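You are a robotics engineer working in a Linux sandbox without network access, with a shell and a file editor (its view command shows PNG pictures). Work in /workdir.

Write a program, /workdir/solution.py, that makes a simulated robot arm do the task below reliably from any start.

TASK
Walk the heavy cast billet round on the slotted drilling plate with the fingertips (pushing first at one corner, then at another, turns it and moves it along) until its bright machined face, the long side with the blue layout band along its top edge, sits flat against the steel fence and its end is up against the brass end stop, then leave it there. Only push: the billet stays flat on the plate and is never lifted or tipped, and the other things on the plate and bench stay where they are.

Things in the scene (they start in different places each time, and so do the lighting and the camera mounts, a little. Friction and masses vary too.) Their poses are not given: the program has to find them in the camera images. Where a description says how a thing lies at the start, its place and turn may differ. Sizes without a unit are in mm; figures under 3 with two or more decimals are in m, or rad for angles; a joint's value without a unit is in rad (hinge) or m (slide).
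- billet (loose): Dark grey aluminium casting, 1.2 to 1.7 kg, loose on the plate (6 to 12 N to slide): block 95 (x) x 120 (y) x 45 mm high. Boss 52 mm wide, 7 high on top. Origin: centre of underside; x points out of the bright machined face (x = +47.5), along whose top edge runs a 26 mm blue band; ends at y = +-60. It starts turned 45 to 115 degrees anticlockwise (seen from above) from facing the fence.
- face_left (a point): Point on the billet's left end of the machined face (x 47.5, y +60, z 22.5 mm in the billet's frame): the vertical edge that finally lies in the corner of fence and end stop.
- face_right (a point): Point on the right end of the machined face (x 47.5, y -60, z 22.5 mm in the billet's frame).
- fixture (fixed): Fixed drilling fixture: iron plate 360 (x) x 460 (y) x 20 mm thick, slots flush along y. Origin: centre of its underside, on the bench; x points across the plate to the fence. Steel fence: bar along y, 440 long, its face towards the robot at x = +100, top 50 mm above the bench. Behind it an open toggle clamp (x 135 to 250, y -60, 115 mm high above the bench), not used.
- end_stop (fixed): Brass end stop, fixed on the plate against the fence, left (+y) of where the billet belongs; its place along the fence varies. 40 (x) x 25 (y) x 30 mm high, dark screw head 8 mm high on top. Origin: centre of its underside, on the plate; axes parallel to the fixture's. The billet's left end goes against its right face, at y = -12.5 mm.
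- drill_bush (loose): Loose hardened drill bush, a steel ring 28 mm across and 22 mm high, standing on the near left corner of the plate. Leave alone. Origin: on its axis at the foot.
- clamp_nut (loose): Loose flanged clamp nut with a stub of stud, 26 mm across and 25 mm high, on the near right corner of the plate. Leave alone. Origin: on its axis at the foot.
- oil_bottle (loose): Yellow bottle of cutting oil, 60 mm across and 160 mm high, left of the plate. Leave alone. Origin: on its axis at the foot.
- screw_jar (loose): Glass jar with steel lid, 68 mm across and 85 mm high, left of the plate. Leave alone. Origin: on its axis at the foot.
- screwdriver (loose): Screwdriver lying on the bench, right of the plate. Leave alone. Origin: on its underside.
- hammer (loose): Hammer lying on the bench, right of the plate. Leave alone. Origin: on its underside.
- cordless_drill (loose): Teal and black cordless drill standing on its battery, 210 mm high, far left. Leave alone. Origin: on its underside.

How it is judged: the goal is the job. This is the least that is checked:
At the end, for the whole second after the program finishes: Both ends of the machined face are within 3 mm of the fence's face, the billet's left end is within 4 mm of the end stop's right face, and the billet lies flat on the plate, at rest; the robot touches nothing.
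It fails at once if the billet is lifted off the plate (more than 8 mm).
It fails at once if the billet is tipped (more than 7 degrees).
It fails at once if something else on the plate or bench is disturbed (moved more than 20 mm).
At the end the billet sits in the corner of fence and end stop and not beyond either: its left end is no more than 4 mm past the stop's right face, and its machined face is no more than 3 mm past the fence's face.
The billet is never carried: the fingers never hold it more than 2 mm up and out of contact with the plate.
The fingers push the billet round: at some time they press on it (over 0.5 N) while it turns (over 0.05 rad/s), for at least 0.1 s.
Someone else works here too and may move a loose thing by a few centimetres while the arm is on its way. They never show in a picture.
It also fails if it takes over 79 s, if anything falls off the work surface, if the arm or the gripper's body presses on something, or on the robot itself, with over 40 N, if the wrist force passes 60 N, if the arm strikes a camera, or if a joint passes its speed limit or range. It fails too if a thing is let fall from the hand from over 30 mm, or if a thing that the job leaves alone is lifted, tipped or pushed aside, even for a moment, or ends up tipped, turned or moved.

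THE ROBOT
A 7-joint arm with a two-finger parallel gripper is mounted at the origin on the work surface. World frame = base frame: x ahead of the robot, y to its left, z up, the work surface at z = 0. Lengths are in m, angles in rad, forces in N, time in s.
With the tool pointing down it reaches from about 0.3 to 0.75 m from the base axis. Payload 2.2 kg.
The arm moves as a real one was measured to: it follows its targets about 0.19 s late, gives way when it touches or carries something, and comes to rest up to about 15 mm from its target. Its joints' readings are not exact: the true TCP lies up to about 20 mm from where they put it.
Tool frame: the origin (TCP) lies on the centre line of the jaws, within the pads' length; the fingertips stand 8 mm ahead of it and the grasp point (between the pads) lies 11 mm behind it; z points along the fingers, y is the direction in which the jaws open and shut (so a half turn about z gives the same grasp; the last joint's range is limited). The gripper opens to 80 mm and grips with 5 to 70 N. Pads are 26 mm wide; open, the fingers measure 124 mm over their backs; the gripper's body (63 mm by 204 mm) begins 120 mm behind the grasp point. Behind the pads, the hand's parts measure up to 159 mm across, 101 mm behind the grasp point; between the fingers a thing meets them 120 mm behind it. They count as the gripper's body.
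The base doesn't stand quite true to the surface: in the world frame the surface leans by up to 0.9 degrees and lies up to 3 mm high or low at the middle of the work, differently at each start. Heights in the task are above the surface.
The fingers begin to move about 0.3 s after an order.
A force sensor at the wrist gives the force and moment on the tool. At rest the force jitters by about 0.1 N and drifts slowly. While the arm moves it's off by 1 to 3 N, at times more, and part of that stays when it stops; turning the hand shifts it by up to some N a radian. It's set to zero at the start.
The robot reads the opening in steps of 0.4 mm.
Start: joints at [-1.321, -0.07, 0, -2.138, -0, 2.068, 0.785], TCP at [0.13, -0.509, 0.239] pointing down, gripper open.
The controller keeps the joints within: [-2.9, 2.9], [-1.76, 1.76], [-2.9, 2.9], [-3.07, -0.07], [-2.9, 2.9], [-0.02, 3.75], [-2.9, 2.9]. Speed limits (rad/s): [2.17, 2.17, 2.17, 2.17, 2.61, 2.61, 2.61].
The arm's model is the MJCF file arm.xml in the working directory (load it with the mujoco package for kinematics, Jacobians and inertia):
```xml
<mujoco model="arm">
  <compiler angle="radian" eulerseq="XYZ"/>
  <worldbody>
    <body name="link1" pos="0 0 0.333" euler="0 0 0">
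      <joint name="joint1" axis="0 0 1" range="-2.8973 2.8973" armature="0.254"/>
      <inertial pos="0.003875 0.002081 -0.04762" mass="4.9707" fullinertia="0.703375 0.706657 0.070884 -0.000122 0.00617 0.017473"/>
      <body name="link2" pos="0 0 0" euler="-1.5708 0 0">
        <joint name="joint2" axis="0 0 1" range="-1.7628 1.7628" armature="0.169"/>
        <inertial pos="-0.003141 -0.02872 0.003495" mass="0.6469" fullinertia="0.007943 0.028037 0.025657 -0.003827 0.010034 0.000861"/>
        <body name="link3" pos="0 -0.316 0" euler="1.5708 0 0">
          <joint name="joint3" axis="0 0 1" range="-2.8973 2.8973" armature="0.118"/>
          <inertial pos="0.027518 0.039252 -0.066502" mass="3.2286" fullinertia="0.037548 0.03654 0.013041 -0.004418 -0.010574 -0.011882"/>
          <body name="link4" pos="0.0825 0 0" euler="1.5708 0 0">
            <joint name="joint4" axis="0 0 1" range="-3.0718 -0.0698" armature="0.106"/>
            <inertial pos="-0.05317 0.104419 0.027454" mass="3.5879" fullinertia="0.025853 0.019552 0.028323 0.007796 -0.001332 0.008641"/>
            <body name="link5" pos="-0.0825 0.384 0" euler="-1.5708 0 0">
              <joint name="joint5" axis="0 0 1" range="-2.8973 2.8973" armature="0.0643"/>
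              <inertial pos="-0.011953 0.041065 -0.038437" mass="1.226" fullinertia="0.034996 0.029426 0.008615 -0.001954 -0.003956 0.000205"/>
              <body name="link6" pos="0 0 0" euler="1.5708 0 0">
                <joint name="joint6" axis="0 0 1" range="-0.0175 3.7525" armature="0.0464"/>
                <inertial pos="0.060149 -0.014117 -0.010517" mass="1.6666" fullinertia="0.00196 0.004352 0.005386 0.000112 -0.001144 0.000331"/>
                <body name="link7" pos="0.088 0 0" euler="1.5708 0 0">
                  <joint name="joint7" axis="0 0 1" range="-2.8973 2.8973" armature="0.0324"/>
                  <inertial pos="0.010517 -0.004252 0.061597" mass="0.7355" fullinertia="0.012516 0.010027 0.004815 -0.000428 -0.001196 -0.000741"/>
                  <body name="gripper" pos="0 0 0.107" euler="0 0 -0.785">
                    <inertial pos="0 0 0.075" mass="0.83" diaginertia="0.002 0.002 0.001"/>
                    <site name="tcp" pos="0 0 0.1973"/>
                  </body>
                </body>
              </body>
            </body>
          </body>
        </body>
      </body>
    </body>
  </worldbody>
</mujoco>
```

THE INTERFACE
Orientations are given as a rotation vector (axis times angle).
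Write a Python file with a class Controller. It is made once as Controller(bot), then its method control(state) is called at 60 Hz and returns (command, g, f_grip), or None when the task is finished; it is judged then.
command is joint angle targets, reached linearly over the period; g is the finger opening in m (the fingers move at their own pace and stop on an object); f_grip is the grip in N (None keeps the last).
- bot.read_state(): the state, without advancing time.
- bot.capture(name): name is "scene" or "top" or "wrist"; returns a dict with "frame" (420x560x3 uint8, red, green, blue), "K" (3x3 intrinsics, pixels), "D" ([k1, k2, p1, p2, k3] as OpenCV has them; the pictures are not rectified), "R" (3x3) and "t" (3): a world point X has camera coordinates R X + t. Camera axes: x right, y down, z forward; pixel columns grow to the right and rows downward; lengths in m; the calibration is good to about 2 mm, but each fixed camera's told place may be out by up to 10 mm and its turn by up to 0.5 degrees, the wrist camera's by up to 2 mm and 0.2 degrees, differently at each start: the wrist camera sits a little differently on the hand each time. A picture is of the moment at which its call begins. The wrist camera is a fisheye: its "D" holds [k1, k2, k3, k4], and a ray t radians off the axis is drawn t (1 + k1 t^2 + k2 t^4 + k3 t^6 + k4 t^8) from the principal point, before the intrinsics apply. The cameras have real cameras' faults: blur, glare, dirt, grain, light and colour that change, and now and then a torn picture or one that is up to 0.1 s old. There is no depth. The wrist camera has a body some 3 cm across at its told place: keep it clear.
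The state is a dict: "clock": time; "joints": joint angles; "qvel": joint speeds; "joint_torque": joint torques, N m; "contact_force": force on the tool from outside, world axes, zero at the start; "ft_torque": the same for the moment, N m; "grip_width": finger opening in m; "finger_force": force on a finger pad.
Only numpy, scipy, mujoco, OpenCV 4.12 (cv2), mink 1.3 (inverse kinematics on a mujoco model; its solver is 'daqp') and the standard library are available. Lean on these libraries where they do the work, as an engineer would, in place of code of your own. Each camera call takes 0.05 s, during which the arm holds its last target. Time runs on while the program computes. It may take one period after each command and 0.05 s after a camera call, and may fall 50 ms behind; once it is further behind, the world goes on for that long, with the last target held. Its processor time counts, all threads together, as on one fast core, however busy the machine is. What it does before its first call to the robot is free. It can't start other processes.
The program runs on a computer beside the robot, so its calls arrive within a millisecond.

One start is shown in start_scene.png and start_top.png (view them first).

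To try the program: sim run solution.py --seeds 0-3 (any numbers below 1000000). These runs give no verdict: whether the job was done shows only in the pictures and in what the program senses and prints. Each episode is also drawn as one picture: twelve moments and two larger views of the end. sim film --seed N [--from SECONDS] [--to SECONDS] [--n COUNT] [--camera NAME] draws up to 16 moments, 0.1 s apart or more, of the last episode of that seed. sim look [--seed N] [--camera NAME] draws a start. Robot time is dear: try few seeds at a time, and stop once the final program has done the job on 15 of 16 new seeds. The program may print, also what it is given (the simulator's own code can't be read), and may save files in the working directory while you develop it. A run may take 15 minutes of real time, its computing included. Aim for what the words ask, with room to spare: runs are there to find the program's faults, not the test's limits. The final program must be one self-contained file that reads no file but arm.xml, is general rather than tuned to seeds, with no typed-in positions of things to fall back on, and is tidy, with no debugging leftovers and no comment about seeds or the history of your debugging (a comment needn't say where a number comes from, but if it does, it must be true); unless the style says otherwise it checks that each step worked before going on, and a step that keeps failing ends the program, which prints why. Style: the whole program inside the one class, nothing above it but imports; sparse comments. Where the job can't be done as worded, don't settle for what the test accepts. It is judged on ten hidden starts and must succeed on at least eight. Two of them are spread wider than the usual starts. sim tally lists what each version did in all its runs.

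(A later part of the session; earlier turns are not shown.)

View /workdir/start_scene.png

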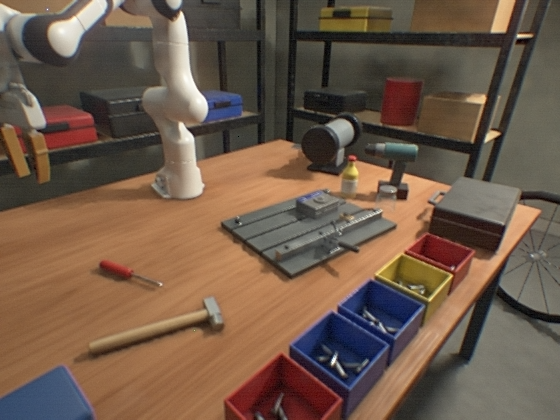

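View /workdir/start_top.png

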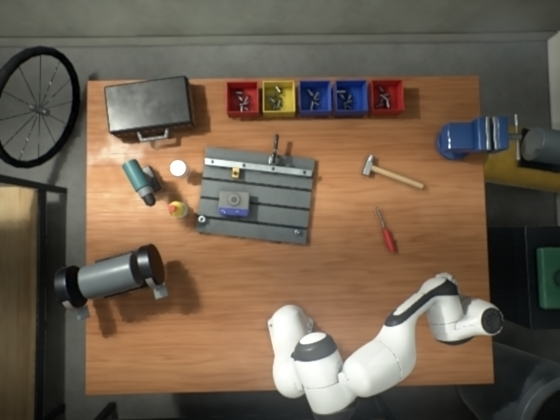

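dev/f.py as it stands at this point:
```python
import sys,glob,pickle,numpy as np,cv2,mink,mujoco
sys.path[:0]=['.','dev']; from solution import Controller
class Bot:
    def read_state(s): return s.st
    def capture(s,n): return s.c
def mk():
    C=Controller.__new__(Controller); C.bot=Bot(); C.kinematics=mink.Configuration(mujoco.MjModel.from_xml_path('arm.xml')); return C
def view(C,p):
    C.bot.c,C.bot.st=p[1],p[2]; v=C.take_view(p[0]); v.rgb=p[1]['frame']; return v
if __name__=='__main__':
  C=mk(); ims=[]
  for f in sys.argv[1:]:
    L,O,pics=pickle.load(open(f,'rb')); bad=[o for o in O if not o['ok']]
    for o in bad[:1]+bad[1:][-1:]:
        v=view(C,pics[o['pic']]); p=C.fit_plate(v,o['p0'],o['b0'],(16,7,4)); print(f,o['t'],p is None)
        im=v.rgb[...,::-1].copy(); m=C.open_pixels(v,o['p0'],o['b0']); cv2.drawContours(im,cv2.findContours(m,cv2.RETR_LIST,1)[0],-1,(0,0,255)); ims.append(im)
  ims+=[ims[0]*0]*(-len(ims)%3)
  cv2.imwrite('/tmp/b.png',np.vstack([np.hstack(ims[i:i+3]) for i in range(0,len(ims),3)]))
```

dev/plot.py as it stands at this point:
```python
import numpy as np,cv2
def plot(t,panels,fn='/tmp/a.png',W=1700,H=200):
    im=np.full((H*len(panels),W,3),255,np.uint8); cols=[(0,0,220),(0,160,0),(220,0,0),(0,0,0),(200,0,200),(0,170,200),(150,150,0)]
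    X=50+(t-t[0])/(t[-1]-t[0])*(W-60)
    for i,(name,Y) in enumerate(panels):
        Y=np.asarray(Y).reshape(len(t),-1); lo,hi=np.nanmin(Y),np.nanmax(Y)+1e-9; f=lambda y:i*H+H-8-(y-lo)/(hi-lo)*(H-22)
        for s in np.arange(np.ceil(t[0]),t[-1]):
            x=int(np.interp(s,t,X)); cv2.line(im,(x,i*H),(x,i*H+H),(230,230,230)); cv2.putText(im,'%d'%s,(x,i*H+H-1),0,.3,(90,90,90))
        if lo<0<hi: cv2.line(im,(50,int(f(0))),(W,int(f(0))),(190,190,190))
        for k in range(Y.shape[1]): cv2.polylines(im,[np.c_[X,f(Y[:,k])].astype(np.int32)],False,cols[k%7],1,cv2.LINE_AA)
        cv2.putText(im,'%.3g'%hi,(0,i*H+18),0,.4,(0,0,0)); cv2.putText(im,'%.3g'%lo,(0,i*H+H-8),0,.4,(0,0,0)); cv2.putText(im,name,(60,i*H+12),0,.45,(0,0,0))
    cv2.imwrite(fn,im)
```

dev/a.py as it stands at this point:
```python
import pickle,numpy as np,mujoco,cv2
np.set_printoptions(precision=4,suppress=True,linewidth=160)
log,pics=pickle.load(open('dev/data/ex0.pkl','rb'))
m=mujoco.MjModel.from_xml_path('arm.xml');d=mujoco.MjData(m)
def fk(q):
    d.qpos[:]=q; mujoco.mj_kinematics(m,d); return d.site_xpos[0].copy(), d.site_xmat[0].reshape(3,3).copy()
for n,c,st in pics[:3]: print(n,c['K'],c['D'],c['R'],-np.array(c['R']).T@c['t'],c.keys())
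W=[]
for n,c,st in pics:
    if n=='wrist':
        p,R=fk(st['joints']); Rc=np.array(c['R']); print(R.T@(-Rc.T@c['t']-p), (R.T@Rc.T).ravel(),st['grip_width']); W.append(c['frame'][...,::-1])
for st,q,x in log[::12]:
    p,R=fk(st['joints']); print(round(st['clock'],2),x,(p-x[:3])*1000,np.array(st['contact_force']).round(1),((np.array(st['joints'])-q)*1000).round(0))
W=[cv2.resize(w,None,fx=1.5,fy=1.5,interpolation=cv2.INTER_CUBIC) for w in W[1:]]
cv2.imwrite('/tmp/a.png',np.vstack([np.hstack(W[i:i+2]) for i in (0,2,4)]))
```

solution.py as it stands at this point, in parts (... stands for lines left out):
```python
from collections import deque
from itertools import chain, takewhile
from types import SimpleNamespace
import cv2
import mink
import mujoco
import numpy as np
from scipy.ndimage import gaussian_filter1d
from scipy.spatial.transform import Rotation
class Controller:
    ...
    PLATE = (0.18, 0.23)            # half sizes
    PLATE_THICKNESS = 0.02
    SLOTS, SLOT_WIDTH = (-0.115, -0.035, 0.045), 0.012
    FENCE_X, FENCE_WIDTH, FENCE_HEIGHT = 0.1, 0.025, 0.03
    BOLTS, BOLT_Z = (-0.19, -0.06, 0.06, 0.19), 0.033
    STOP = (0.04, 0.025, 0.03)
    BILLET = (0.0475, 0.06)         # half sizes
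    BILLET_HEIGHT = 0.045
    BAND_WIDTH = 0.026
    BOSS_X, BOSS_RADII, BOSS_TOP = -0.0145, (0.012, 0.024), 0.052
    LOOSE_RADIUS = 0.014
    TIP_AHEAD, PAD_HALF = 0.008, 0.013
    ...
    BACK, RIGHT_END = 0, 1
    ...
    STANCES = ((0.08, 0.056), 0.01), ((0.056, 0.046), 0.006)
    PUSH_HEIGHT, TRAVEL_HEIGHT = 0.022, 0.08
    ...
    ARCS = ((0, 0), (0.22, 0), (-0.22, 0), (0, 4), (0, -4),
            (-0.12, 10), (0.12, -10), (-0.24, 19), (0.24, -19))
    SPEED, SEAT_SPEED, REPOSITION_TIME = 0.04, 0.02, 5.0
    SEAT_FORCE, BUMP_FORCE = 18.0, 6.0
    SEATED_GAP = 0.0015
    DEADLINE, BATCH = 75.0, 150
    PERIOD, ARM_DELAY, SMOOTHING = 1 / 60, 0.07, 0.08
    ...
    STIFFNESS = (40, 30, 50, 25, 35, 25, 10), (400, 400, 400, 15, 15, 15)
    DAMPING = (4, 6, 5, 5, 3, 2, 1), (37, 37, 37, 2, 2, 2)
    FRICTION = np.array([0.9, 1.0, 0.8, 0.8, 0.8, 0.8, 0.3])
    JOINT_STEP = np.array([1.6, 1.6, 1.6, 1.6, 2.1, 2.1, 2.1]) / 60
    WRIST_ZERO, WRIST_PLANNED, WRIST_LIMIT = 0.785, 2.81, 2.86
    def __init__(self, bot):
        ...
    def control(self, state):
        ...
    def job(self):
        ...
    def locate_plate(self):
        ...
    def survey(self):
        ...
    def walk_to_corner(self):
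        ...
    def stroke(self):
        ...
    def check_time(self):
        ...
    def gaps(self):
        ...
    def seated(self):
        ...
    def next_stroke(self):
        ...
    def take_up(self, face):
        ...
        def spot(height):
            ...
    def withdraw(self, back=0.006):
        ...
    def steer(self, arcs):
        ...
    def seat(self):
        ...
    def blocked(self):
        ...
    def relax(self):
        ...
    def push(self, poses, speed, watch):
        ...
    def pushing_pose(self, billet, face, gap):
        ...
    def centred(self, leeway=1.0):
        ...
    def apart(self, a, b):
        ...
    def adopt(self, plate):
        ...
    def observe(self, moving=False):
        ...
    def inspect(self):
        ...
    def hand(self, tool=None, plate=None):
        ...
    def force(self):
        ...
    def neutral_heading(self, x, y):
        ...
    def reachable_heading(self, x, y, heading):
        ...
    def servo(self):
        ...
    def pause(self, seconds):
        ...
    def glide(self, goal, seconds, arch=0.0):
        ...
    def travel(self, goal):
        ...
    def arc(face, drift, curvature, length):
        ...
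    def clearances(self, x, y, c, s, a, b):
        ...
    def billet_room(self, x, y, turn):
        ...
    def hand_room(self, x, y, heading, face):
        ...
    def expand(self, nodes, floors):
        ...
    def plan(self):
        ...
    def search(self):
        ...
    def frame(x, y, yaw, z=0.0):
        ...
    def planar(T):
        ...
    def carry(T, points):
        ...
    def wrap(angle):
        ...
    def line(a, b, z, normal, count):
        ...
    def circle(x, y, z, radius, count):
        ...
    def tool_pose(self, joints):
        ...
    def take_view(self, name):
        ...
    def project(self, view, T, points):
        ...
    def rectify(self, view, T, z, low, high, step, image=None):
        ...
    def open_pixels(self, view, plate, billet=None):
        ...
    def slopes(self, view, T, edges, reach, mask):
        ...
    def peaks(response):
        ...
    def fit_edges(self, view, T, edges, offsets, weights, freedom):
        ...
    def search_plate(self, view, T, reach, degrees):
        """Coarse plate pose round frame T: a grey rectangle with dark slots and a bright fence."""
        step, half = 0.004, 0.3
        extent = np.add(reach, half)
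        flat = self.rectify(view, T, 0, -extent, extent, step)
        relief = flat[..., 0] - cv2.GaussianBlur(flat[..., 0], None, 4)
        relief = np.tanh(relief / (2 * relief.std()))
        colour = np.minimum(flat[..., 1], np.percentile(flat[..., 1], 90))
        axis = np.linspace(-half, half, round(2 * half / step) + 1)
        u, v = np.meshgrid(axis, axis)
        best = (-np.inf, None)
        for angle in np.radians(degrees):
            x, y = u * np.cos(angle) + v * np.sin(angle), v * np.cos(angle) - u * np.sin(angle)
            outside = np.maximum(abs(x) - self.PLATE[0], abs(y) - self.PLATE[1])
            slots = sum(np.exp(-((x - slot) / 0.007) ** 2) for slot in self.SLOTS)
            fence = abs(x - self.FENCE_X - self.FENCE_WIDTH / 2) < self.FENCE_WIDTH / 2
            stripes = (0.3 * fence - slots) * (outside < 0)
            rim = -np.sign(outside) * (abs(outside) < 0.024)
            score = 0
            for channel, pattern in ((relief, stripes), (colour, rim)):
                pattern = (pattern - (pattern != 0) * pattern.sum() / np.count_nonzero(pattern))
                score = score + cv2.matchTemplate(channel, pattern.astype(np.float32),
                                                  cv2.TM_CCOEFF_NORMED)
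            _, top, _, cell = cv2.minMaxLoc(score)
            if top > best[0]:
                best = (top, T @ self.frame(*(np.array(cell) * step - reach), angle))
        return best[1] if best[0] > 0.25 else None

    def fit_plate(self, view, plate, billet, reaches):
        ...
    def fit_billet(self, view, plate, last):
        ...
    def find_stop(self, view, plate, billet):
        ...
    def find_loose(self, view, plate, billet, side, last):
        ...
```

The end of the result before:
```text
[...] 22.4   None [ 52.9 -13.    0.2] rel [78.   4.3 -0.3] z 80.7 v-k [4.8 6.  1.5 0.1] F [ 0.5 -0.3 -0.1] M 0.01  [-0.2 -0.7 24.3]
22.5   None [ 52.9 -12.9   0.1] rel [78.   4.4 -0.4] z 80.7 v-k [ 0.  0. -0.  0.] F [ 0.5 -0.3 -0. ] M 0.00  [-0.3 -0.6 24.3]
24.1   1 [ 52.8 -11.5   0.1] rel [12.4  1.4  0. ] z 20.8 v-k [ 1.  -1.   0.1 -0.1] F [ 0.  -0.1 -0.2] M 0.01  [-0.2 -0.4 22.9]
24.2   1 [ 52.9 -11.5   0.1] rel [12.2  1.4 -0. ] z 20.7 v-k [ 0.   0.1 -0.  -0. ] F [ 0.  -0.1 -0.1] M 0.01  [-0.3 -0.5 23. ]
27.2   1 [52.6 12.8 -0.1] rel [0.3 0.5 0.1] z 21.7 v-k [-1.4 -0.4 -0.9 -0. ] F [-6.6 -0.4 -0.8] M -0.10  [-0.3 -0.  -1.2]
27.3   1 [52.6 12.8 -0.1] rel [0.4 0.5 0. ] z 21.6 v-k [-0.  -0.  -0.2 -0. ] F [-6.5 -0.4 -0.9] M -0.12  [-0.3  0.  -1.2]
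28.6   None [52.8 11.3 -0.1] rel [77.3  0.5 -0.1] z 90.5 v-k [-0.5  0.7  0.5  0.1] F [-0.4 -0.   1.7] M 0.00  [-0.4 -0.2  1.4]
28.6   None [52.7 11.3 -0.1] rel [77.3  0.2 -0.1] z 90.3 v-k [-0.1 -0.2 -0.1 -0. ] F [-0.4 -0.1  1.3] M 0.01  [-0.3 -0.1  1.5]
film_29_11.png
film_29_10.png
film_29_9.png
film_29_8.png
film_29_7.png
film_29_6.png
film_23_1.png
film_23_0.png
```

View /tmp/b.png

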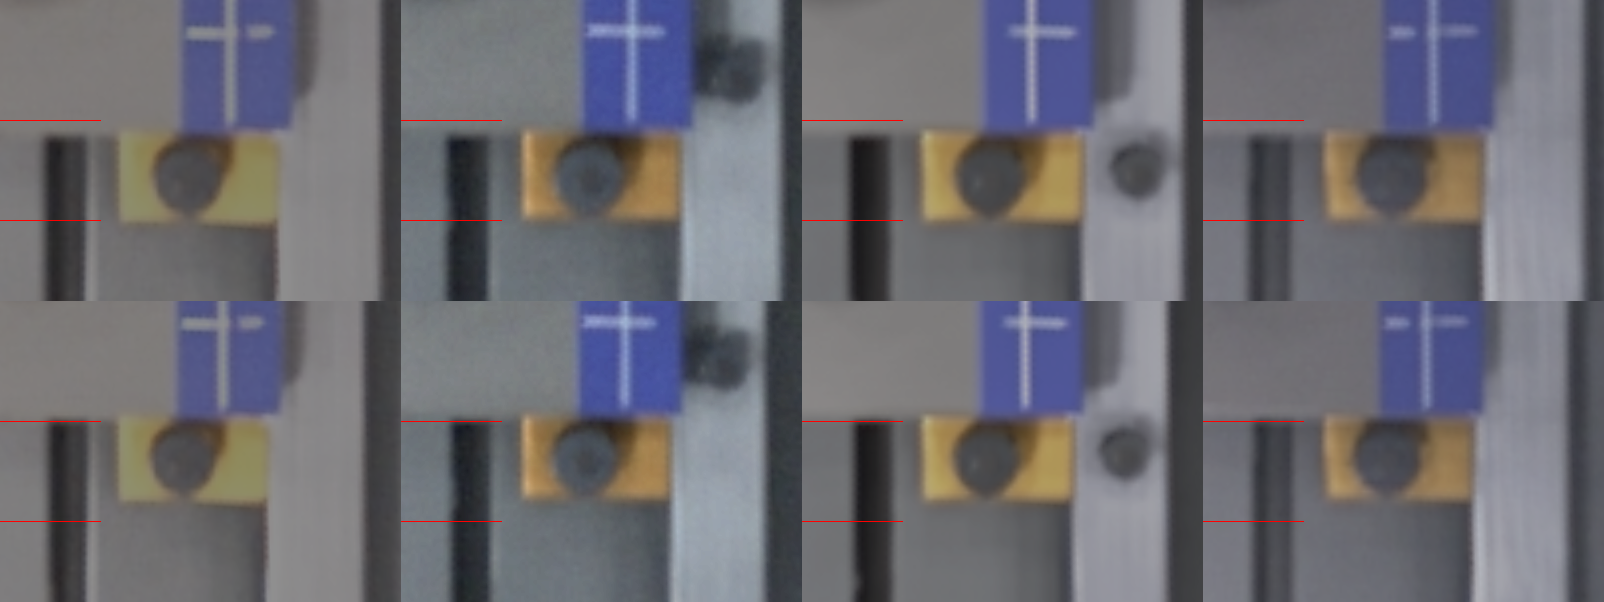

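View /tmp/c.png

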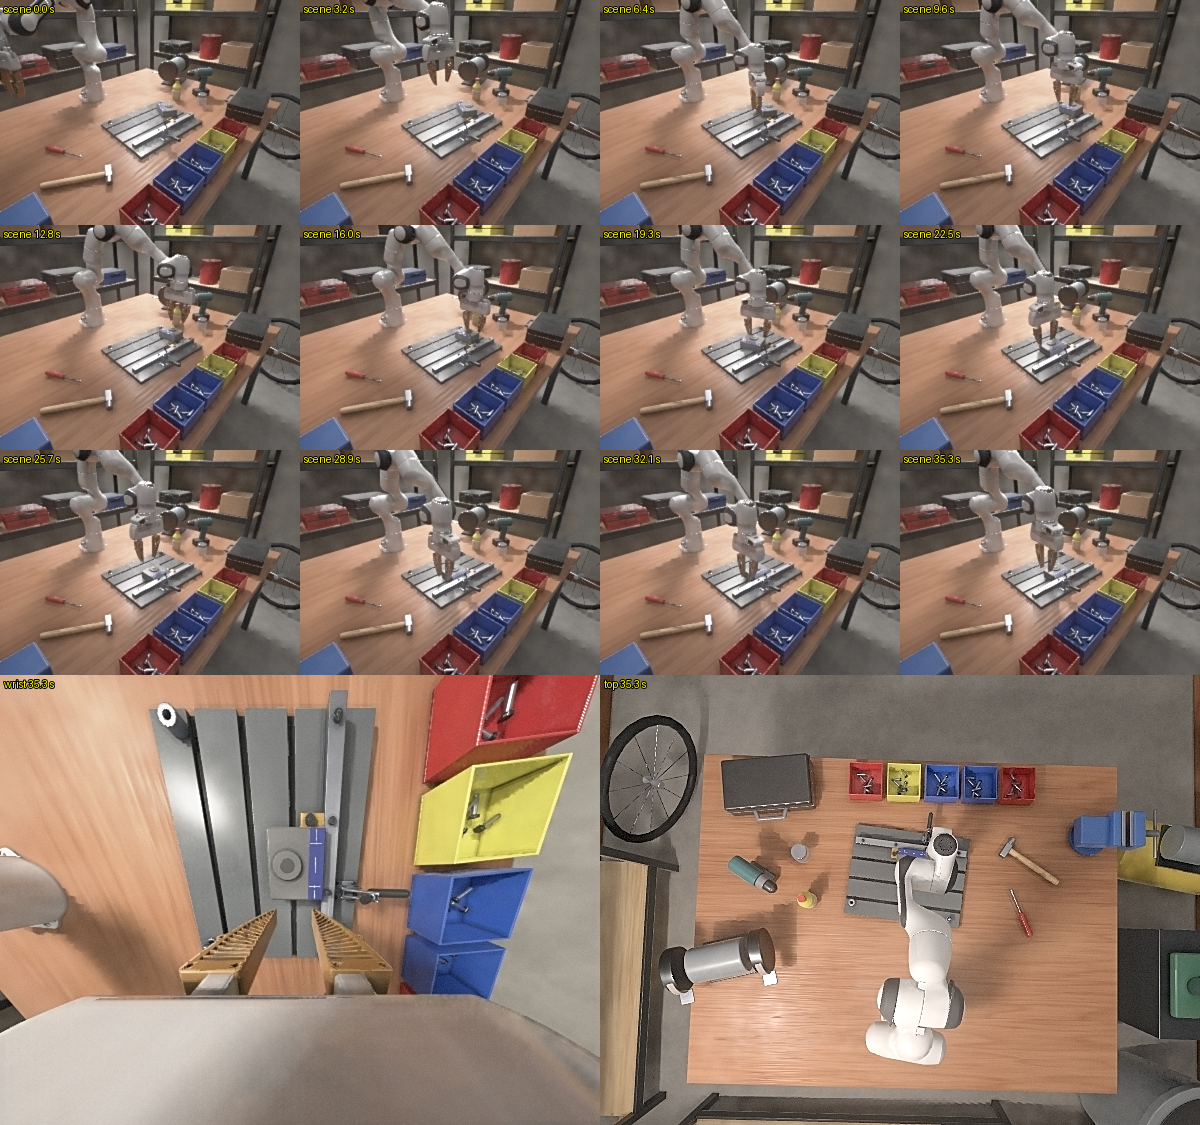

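```bash
cd /workdir; F=$(for s in $(seq 100 141); do sim look --seed $s --camera top | cut -d' ' -f2; done); python - $F <<'E'
import cv2,numpy as np,sys
ims=[cv2.resize(cv2.imread(f)[110:280,150:400],None,fx=1.2,fy=1.2,interpolation=cv2.INTER_CUBIC) for f in sys.argv[1:]]
for i,a in enumerate(ims): cv2.putText(a,str(100+i),(3,14),0,.5,(255,255,255))
cv2.imwrite('/tmp/a.png',np.vstack([np.hstack(ims[i:i+6]) for i in range(0,42,6)]))
E
```

View /tmp/a.png

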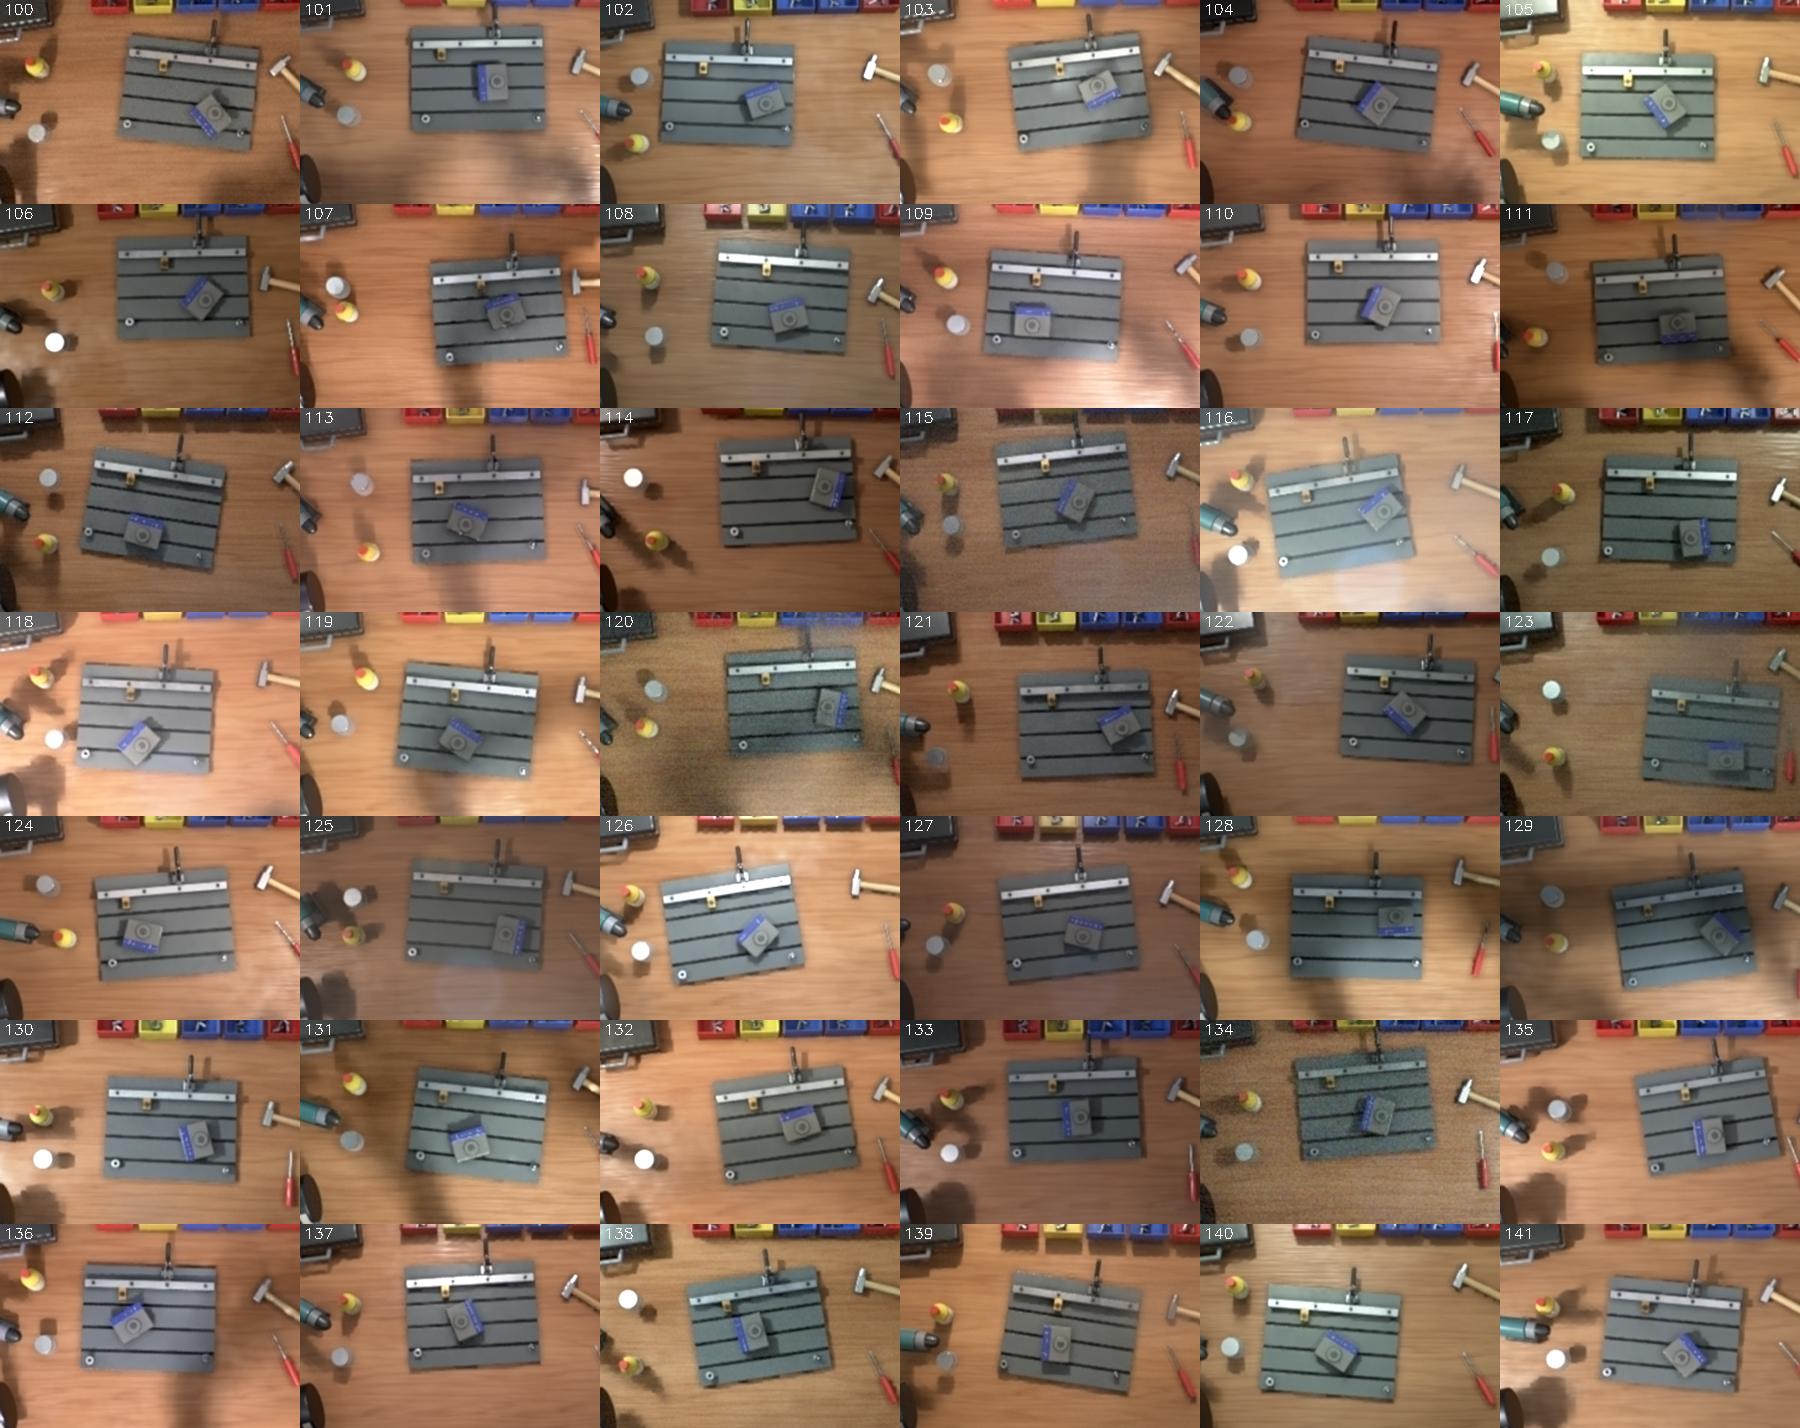

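```bash
cd /workdir; cat > dev/tt.py <<'E'
import sys; sys.path.insert(0,'dev'); from f import *
import solution
src=open('solution.py').read().replace("return best[1] if best[0] > 0.25 else None","return best")
ns={}; exec(src,ns); C=mk(); C.__class__=ns['Controller']
p=pickle.load(open('dev/data/ex0.pkl','rb'))[1][1]; ims=[]; sc=[]
for i in range(14,56):
    im=cv2.imread(f'pics/look_{i}.png'); p[1]['frame']=im[...,::-1].copy(); v=view(C,p)
    s,T=C.search_plate(v,C.frame(.525,0,0,.02),np.array([.24,.4]),np.arange(-36,37,4)); sc.append(round(s,2))
    P=C.carry(v.camera@T,[(.18,.23,0),(.18,-.23,0),(-.18,-.23,0),(-.18,.23,0)]); uv=cv2.projectPoints(P,np.zeros(3),np.zeros(3),v.K,v.D)[0]
    cv2.polylines(im,[uv.round().astype(np.int32)],True,(0,255,0)); ims.append(im[110:280,170:400])
print(sorted(sc)); cv2.imwrite('/tmp/a.png',np.vstack([np.hstack(ims[i:i+7]) for i in range(0,42,7)]))
E
python dev/tt.py; cat solution.py | head -420; awk 'length>100{print FILENAME": "FNR}' solution.py
```

View /tmp/a.png

```text
[0.57, 0.61, 0.62, 0.66, 0.66, 0.67, 0.68, 0.68, 0.69, 0.69, 0.69, 0.69, 0.7, 0.7, 0.7, 0.71, 0.71, 0.72, 0.72, 0.73, 0.73, 0.73, 0.74, 0.74, 0.74, 0.75, 0.75, 0.76, 0.76, 0.78, 0.78, 0.78, 0.78, 0.79, 0.79, 0.8, 0.8, 0.81, 0.81, 0.82, 0.82, 0.83]
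from collections import deque
from itertools import chain, takewhile
from types import SimpleNamespace

import cv2
import mink
import mujoco
import numpy as np
from scipy.ndimage import gaussian_filter1d
from scipy.spatial.transform import Rotation


class Controller:
    """Walks the billet into the corner of fence and end stop with two-fingertip pushes.

    Poses are in the plate frame (the fixture's, raised to the plate's top) unless named
    otherwise. The wrist camera keeps that frame tied to the joint readings.
    """

    PLATE = (0.18, 0.23)            # half sizes
    PLATE_THICKNESS = 0.02
    SLOTS, SLOT_WIDTH = (-0.115, -0.035, 0.045), 0.012
    FENCE_X, FENCE_WIDTH, FENCE_HEIGHT = 0.1, 0.025, 0.03
    BOLTS, BOLT_Z = (-0.19, -0.06, 0.06, 0.19), 0.033
    STOP = (0.04, 0.025, 0.03)
    BILLET = (0.0475, 0.06)         # half sizes
    BILLET_HEIGHT = 0.045
    BAND_WIDTH = 0.026
    BOSS_X, BOSS_RADII, BOSS_TOP = -0.0145, (0.012, 0.024), 0.052
    LOOSE_RADIUS = 0.014
    TIP_AHEAD, PAD_HALF = 0.008, 0.013

    # Faces are numbered by the way a push on them drives the billet, in quarter turns from its x.
    BACK, RIGHT_END = 0, 1
    # ((opening on a long side, opening on an end), gap left on coming down): usual, then narrow
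    STANCES = ((0.08, 0.056), 0.01), ((0.056, 0.046), 0.006)
    PUSH_HEIGHT, TRAVEL_HEIGHT = 0.022, 0.08
    # (drift angle, curvature) of the billet's centre that two fingertips can hold it to
    ARCS = ((0, 0), (0.22, 0), (-0.22, 0), (0, 4), (0, -4),
            (-0.12, 10), (0.12, -10), (-0.24, 19), (0.24, -19))
    SPEED, SEAT_SPEED, REPOSITION_TIME = 0.04, 0.02, 5.0
    SEAT_FORCE, BUMP_FORCE = 18.0, 6.0
    SEATED_GAP = 0.0015
    DEADLINE, BATCH = 75.0, 150

    PERIOD, ARM_DELAY, SMOOTHING = 1 / 60, 0.07, 0.08
    # The arm's impedance, identified from its torques: per joint, then at the flange.
    STIFFNESS = (40, 30, 50, 25, 35, 25, 10), (400, 400, 400, 15, 15, 15)
    DAMPING = (4, 6, 5, 5, 3, 2, 1), (37, 37, 37, 2, 2, 2)
    FRICTION = np.array([0.9, 1.0, 0.8, 0.8, 0.8, 0.8, 0.3])
    JOINT_STEP = np.array([1.6, 1.6, 1.6, 1.6, 2.1, 2.1, 2.1]) / 60
    WRIST_ZERO, WRIST_PLANNED, WRIST_LIMIT = 0.785, 2.81, 2.86

    def __init__(self, bot):
        self.bot = bot
        model = mujoco.MjModel.from_xml_path("arm.xml")
        self.kinematics = mink.Configuration(model)
        self.reference = mink.Configuration(model)
        self.reach_task = mink.FrameTask("tcp", "site", 1.0, 1.0, lm_damping=1e-4)
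        self.elbow_task = mink.PostureTask(model, np.array([0, 0, 0.03, 0, 0, 0, 0]))
        self.elbow_task.set_target(np.zeros(7))
        self.joint_limits = [mink.ConfigurationLimit(model)]
        self.state = bot.read_state()
        self.smooth = self.command = np.array(self.state["joints"])
        self.reference.update(self.smooth)
        self.history = deque([(self.state["clock"], self.smooth)], maxlen=20)
        self.bias = self.unloaded_bias = np.zeros(7)
        self.load = self.tare = np.zeros(3)
        self.dt = self.PERIOD
        self.plate = self.anchor = np.eye(4)
        self.goal = self.hand()
        self.openings, self.standoff = self.STANCES[0]
        self.opening = self.openings[0]
        self.billet = self.stop = self.face = self.seen_hand = None
        self.loose, self.stop_felt = [None, None], False
        self.steps = self.job()

    def control(self, state):
        self.dt = np.clip(state["clock"] - self.state["clock"], self.PERIOD, 0.1)
        self.state = state
        self.load = self.load + 0.4 * (state["contact_force"] - self.load)
        try:
            next(self.steps)
        except StopIteration:
            return None
        return self.servo(), self.opening, 40.0

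    # The job

    def job(self):
        try:
            yield from self.locate_plate()
            yield from self.survey()
            yield from self.walk_to_corner()
            print("Seated: gaps to the fence {:.1f} and {:.1f} mm, to the stop {:.1f} mm".format(
                *1e3 * self.gaps()))
        except RuntimeError as reason:
            print(f"Giving up at {self.state['clock']:.1f} s: {reason}")
            yield from self.withdraw()
        yield from self.pause(0.3)

    def locate_plate(self):
        """Search the arm's whole reach in the top camera's picture."""
        centre, span = self.frame(0.525, 0, 0, self.PLATE_THICKNESS), np.array([0.24, 0.4])
        for _ in range(5):
            plate = self.search_plate(self.take_view("top"), centre, span, np.arange(-36, 37, 4))
            if plate is not None:
                self.adopt(plate)
                return
            yield from self.pause(0.2)
        raise RuntimeError("the top camera does not show the plate")

    def survey(self):
        """Find everything on the plate with the wrist camera, from other spots if need be."""
        for spot in ((-0.09, 0, 0.21), (-0.1, 0.05, 0.19), (-0.1, -0.05, 0.24)):
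            self.check_time()
            yield from self.travel(np.r_[spot, 0])
            self.billet = self.stop = None
            self.loose, self.stop_felt = [None, None], False
            plate = self.search_plate(self.take_view("wrist"), self.plate, np.full(2, 0.052),
                                      np.arange(-4, 5, 2))
            if plate is None:
                continue
            self.adopt(plate)
            try:
                yield from self.inspect()
            except TimeoutError:
                continue
            if all(found is not None for found in (self.stop, *self.loose)):
                return
        raise RuntimeError("the wrist camera does not show plate, billet, stop, bush and nut")

    def walk_to_corner(self):
        failures = 0
        while failures < 4:
            self.check_time()
            try:
                progressed = yield from self.stroke()
                if self.seated():
                    yield from self.withdraw()
                    yield from self.inspect()
                    if self.seated():
                        return
            except TimeoutError:
                progressed = False
                yield from self.withdraw()
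                yield from self.survey()
            failures = 0 if progressed else failures + 1
        raise RuntimeError("four tries in a row failed to move the billet or to keep it in sight")

    def stroke(self):
        """One push, from the choice of face to a look at the result. True if the billet moved."""
        face, arcs = self.next_stroke()
        before = self.billet
        if face != self.face:
            yield from self.withdraw()
            if not (yield from self.take_up(face)):
                return False
        self.opening = self.openings[face % 2]
        if arcs:
            yield from self.steer(arcs)
        else:
            yield from self.seat()
        if not self.centred():
            yield from self.withdraw()
        return self.apart(before, self.billet) > 0.002

    def check_time(self):
        if self.state["clock"] > self.DEADLINE:
            raise RuntimeError("out of time")

    def gaps(self):
        """Left and right end of the machined face to the fence, left end to the stop."""
        a, b = self.BILLET
        left, right = self.carry(self.frame(*self.billet), [(a, b, 0), (a, -b, 0)])
        return np.array([self.FENCE_X - left[0], self.FENCE_X - right[0], self.stop - left[1]])

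    def seated(self):
        left, right, end = self.gaps()
        return self.stop_felt and max(abs(left), abs(right), abs(end)) < self.SEATED_GAP

    def next_stroke(self):
        """The face to push on and the arcs to follow; no arcs means push until it seats."""
        left, right, end = self.gaps()
        _, y, turn = self.billet
        if max(abs(left), abs(right)) < 2 * self.SEATED_GAP and end > -0.004 \
                and (end >= self.SEATED_GAP or not self.stop_felt):
            return self.RIGHT_END, []
        margin = -0.004 if left < self.STOP[0] - 0.003 else 0.005
        passes_stop = min(end, self.stop - y - self.BILLET[1]) > margin
        if abs(turn) < 0.17 and min(left, right) < 0.05 and passes_stop:
            return self.BACK, []
        return self.plan()

    def take_up(self, face):
        """Bring the fingertips down just clear of a face. False if that has to be rethought."""
        planned = [self.billet, *self.loose]
        self.opening = self.openings[face % 2]

        def spot(height):
            x, y, heading = self.pushing_pose(self.billet, face, self.standoff)
            return np.array([x, y, height, self.reachable_heading(x, y, heading)])

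        yield from self.travel(spot(self.TRAVEL_HEIGHT))
        yield from self.inspect()
        if self.apart(planned[0], self.billet) > 0.008 or not np.allclose(planned[1:], self.loose):
            return False
        self.tare = self.load
        low = spot(self.PUSH_HEIGHT)
        low[3] = self.goal[3] + self.wrap(low[3] - self.goal[3])
        yield from self.glide(np.r_[low[:2], self.BILLET_HEIGHT + 0.02, low[3]], 0.4)
        self.face, self.unloaded_bias = face, self.bias
        for _ in chain(self.glide(low, 1.0), self.pause(0.2)):
            if np.linalg.norm(self.force()) > self.BUMP_FORCE:
                yield from self.withdraw(0)
                return False
            yield
        yield from self.inspect()
        self.unloaded_bias, self.tare = self.bias, self.load
        if self.apart(planned[0], self.billet) > 0.01:
            yield from self.withdraw(0)
            return False
        return True

    def withdraw(self, back=0.006):
        """Take the load off, step back from the billet and lift the fingers over it."""
        if self.face is None:
            return
        self.face, self.bias = None, self.unloaded_bias
        heading = self.goal[3]
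        self.goal = self.hand()
        self.goal[3] = heading + self.wrap(self.goal[3] - heading)
        self.goal[:2] -= back * np.array([np.cos(heading), np.sin(heading)])
        yield from self.pause(0.45 if back else 0)
        yield from self.glide(np.r_[self.goal[:2], self.TRAVEL_HEIGHT, self.goal[3]], 0.7)
        yield from self.pause(0.1)

    def steer(self, arcs):
        poses = [self.billet]
        for drift, curvature, length in arcs:
            start = self.frame(*poses[-1])
            for s in np.linspace(0, length, int(length / 0.003) + 2)[1:]:
                poses.append(self.planar(start @ self.frame(*self.arc(self.face, drift, curvature, s))))
        if not (yield from self.push(poses, self.SPEED, watch=True)):
            self.relax()
        yield from self.pause(0.35)
        yield from self.inspect()

    def seat(self):
        """Push home against the fence (from the back) or the stop (from the right end)."""
        x, y, turn = self.billet
        home = np.array([self.FENCE_X - self.BILLET[0], y, 0])
        beyond = np.array([0.012, 0, 0])
        if self.face == self.RIGHT_END:
            # Leaning a little towards the fence keeps the billet on it.
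            home += (0.002, self.stop - self.BILLET[1] - y, 0)
            beyond = np.array([0, 0.012, 0])
        poses, free = [self.billet, home, home + beyond], True
        if np.dot(home - 1.5 * beyond - self.billet, beyond) > 0:
            free = yield from self.push([self.billet, home - beyond], self.SPEED, watch=True)
            poses[0] = home - beyond
        if free:
            yield from self.push(poses, self.SEAT_SPEED, watch=False)
        for _ in self.pause(2.0 if free else 0):
            if self.blocked():
                break
            yield
        pressed = self.blocked()
        self.relax()
        yield from self.pause(0.3)
        yield from self.inspect()
        end = self.gaps()[2]
        if pressed and self.face == self.RIGHT_END and abs(end) < 0.004:
            # Touch places the stop's face better than its blurred brass edge does.
            self.stop, self.stop_felt = self.stop - end, True

    def blocked(self):
        return np.linalg.norm(self.force()) > self.SEAT_FORCE

    def relax(self):
        heading = self.goal[3]
        self.goal = np.r_[self.hand()[:2], self.PUSH_HEIGHT, heading]
        self.bias = (self.bias + 2 * self.unloaded_bias) / 3

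    def push(self, poses, speed, watch):
        """Drive the billet through the poses; False if it was blocked or strayed."""
        path = np.array([self.goal[[0, 1, 3]]] + [self.pushing_pose(p, self.face, 0) for p in poses])
        path[:, 2] = np.unwrap(path[:, 2])
        legs = np.linalg.norm(np.diff(path, axis=0) * (1, 1, 0.03), axis=1)
        times = np.r_[0, np.cumsum(legs / np.r_[self.SEAT_SPEED, np.full(len(legs) - 1, speed)])]
        elapsed, looked, strays = 0.0, times[1], 0
        while elapsed < times[-1]:
            self.check_time()
            if watch and elapsed > looked + 0.35:
                looked = elapsed
                strays = 0 if self.observe(moving=True) and self.centred(1.6) else strays + 1
            if strays >= 2 or self.blocked():
                return False
            elapsed += self.dt
            x, y, heading = (np.interp(elapsed, times, column) for column in path.T)
            self.goal = np.array([x, y, self.PUSH_HEIGHT, heading])
            yield
        return True

    def pushing_pose(self, billet, face, gap):
        back = self.BILLET[face % 2] + self.PAD_HALF + gap
        heading = billet[2] + face * np.pi / 2
        return np.array([billet[0] - back * np.cos(heading), billet[1] - back * np.sin(heading), heading])

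    def centred(self, leeway=1.0):
        """Whether, in the last picture, both fingertips were square on the face being pushed."""
        x, y, _, heading = self.seen_hand
        wanted = self.frame(*self.pushing_pose(self.billet, self.face, 0))
        along, across, turn = self.planar(np.linalg.solve(wanted, self.frame(x, y, heading)))
        return abs(along) < 0.015 and abs(across) < 0.008 * leeway and abs(turn) < 0.09 * leeway

    def apart(self, a, b):
        """Roughly the furthest that a corner of the billet lies apart in two poses."""
        return np.hypot(*(a - b)[:2]) + np.hypot(*self.BILLET) * abs(self.wrap(a[2] - b[2]))

    # Looking

    def adopt(self, plate):
        """Switch to a new plate frame without moving the hand."""
        change = np.linalg.solve(plate, self.anchor)
        self.goal = np.r_[self.carry(change, self.goal[:3]), self.goal[3] + self.planar(change)[2]]
        self.plate = self.anchor = plate

    def observe(self, moving=False):
        view = self.take_view("wrist")
        plate = self.fit_plate(view, self.plate, self.billet, (16, 7, 4))
        billet = None if plate is None else self.fit_billet(view, plate, self.billet)
        if billet is None:
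            return False
        self.billet, self.seen_hand = billet, self.hand(view.tool, plate)
        if moving:
            # A stale picture would show as a jump in the hand's pose, so follow it only slowly.
            x, y, z, _ = np.clip((self.hand(view.tool) - self.seen_hand) / 2, -0.001, 0.001)
            self.plate = self.plate @ self.frame(x, y, 0, z)
            return True
        self.plate = plate
        stop = None if self.stop_felt else self.find_stop(view, plate, billet)
        if stop is not None:
            self.stop = stop
        self.loose = [self.find_loose(view, plate, billet, side, last)
                      for side, last in zip((1, -1), self.loose)]
        return True

    def inspect(self):
        """Look until two pictures in a row agree, which a torn or stale one would not."""
        last = None
        for _ in range(12):
            if self.observe():
                now = self.billet, self.planar(self.plate)
                if last and self.apart(now[0], last[0]) < 0.0015 and self.apart(now[1], last[1]) < 0.003:
                    return
                last = now
            yield from self.pause(0.05)
        raise TimeoutError("no steady sight of plate and billet")

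    # Arm

    def hand(self, tool=None, plate=None):
        """Where the middle of the fingertips is: x, y, z and heading."""
        tool = self.tool_pose(self.state["joints"]) if tool is None else tool
        T = np.linalg.solve(self.plate if plate is None else plate, tool)
        return np.r_[self.carry(T, (0, 0, self.TIP_AHEAD)), self.planar(T)[2]]

    def force(self):
        return self.load - self.tare

    def neutral_heading(self, x, y):
        """The heading at which the last joint is at zero, and the distance from the base."""
        x0, y0, _ = np.linalg.inv(self.plate)[:3, 3].tolist()
        return np.arctan2(y - y0, x - x0) + self.WRIST_ZERO, np.hypot(x - x0, y - y0)

    def reachable_heading(self, x, y, heading):
        neutral, _ = self.neutral_heading(x, y)
        return neutral + np.clip(self.wrap(heading - neutral), -self.WRIST_LIMIT, self.WRIST_LIMIT)

    def servo(self):
        """Joint targets for the goal, making up for the arm's damping, friction and load."""
        self.anchor = self.anchor + 0.2 * (self.plate - self.anchor)
        x, y, z, heading = self.goal
        target = self.anchor @ self.frame(x, y, heading, z + self.TIP_AHEAD) @ np.diag([1, -1, -1, 1])
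        self.reach_task.set_target(mink.SE3.from_matrix(target))
        for _ in range(2):
            self.reference.integrate_inplace(mink.solve_ik(
                self.reference, [self.reach_task, self.elbow_task], 1.0, "daqp", 1e-6,
                limits=self.joint_limits), 1.0)
        step = (self.reference.q - self.smooth) * (1 - np.exp(-self.dt / self.SMOOTHING))
        self.smooth, velocity = self.smooth + step, step / self.dt
        now = self.state["clock"]
        self.history.append((now, self.smooth))
        times, past = zip(*self.history)
        due = [np.interp(now - self.ARM_DELAY, times, column) for column in np.transpose(past)]
        error = np.clip(np.subtract(due, self.state["joints"]), -0.03, 0.03)
        self.bias = np.clip(self.bias + 3.0 * self.dt * error, -0.25, 0.25)
        J = self.reference.get_frame_jacobian("gripper", "body")
        stiffness, damping = (np.diag(joint) + J.T * flange @ J
                              for joint, flange in (self.STIFFNESS, self.DAMPING))
        torque = damping @ velocity + 0.75 * self.FRICTION * np.tanh((velocity + 2 * error) / 0.02)
        change = self.smooth + np.linalg.solve(stiffness, torque) + 0.6 * error + self.bias - self.command
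        allowed = self.JOINT_STEP * min(self.dt / self.PERIOD, 3)
        self.command = self.command + change / max(1, abs(change / allowed).max())
        self.command[6] = np.clip(self.command[6], -self.WRIST_LIMIT, self.WRIST_LIMIT)
        return self.command

    def pause(self, seconds):
        until = self.state["clock"] + seconds
        while self.state["clock"] < until:
            yield

    def glide(self, goal, seconds, arch=0.0):
        start, count = self.goal.copy(), int(np.ceil(seconds / self.PERIOD))
        for i in range(1, count + 1):
            phase = np.pi * i / count
            self.goal = start + (goal - start) * (1 - np.cos(phase)) / 2
            self.goal[2] += arch * np.sin(phase) ** 2
            yield
solution.py: 243
solution.py: 287
solution.py: 308
solution.py: 355
solution.py: 385
solution.py: 403
solution.py: 470
solution.py: 487
solution.py: 501
solution.py: 518
solution.py: 521
solution.py: 535
solution.py: 538
solution.py: 674
solution.py: 770
solution.py: 780
```

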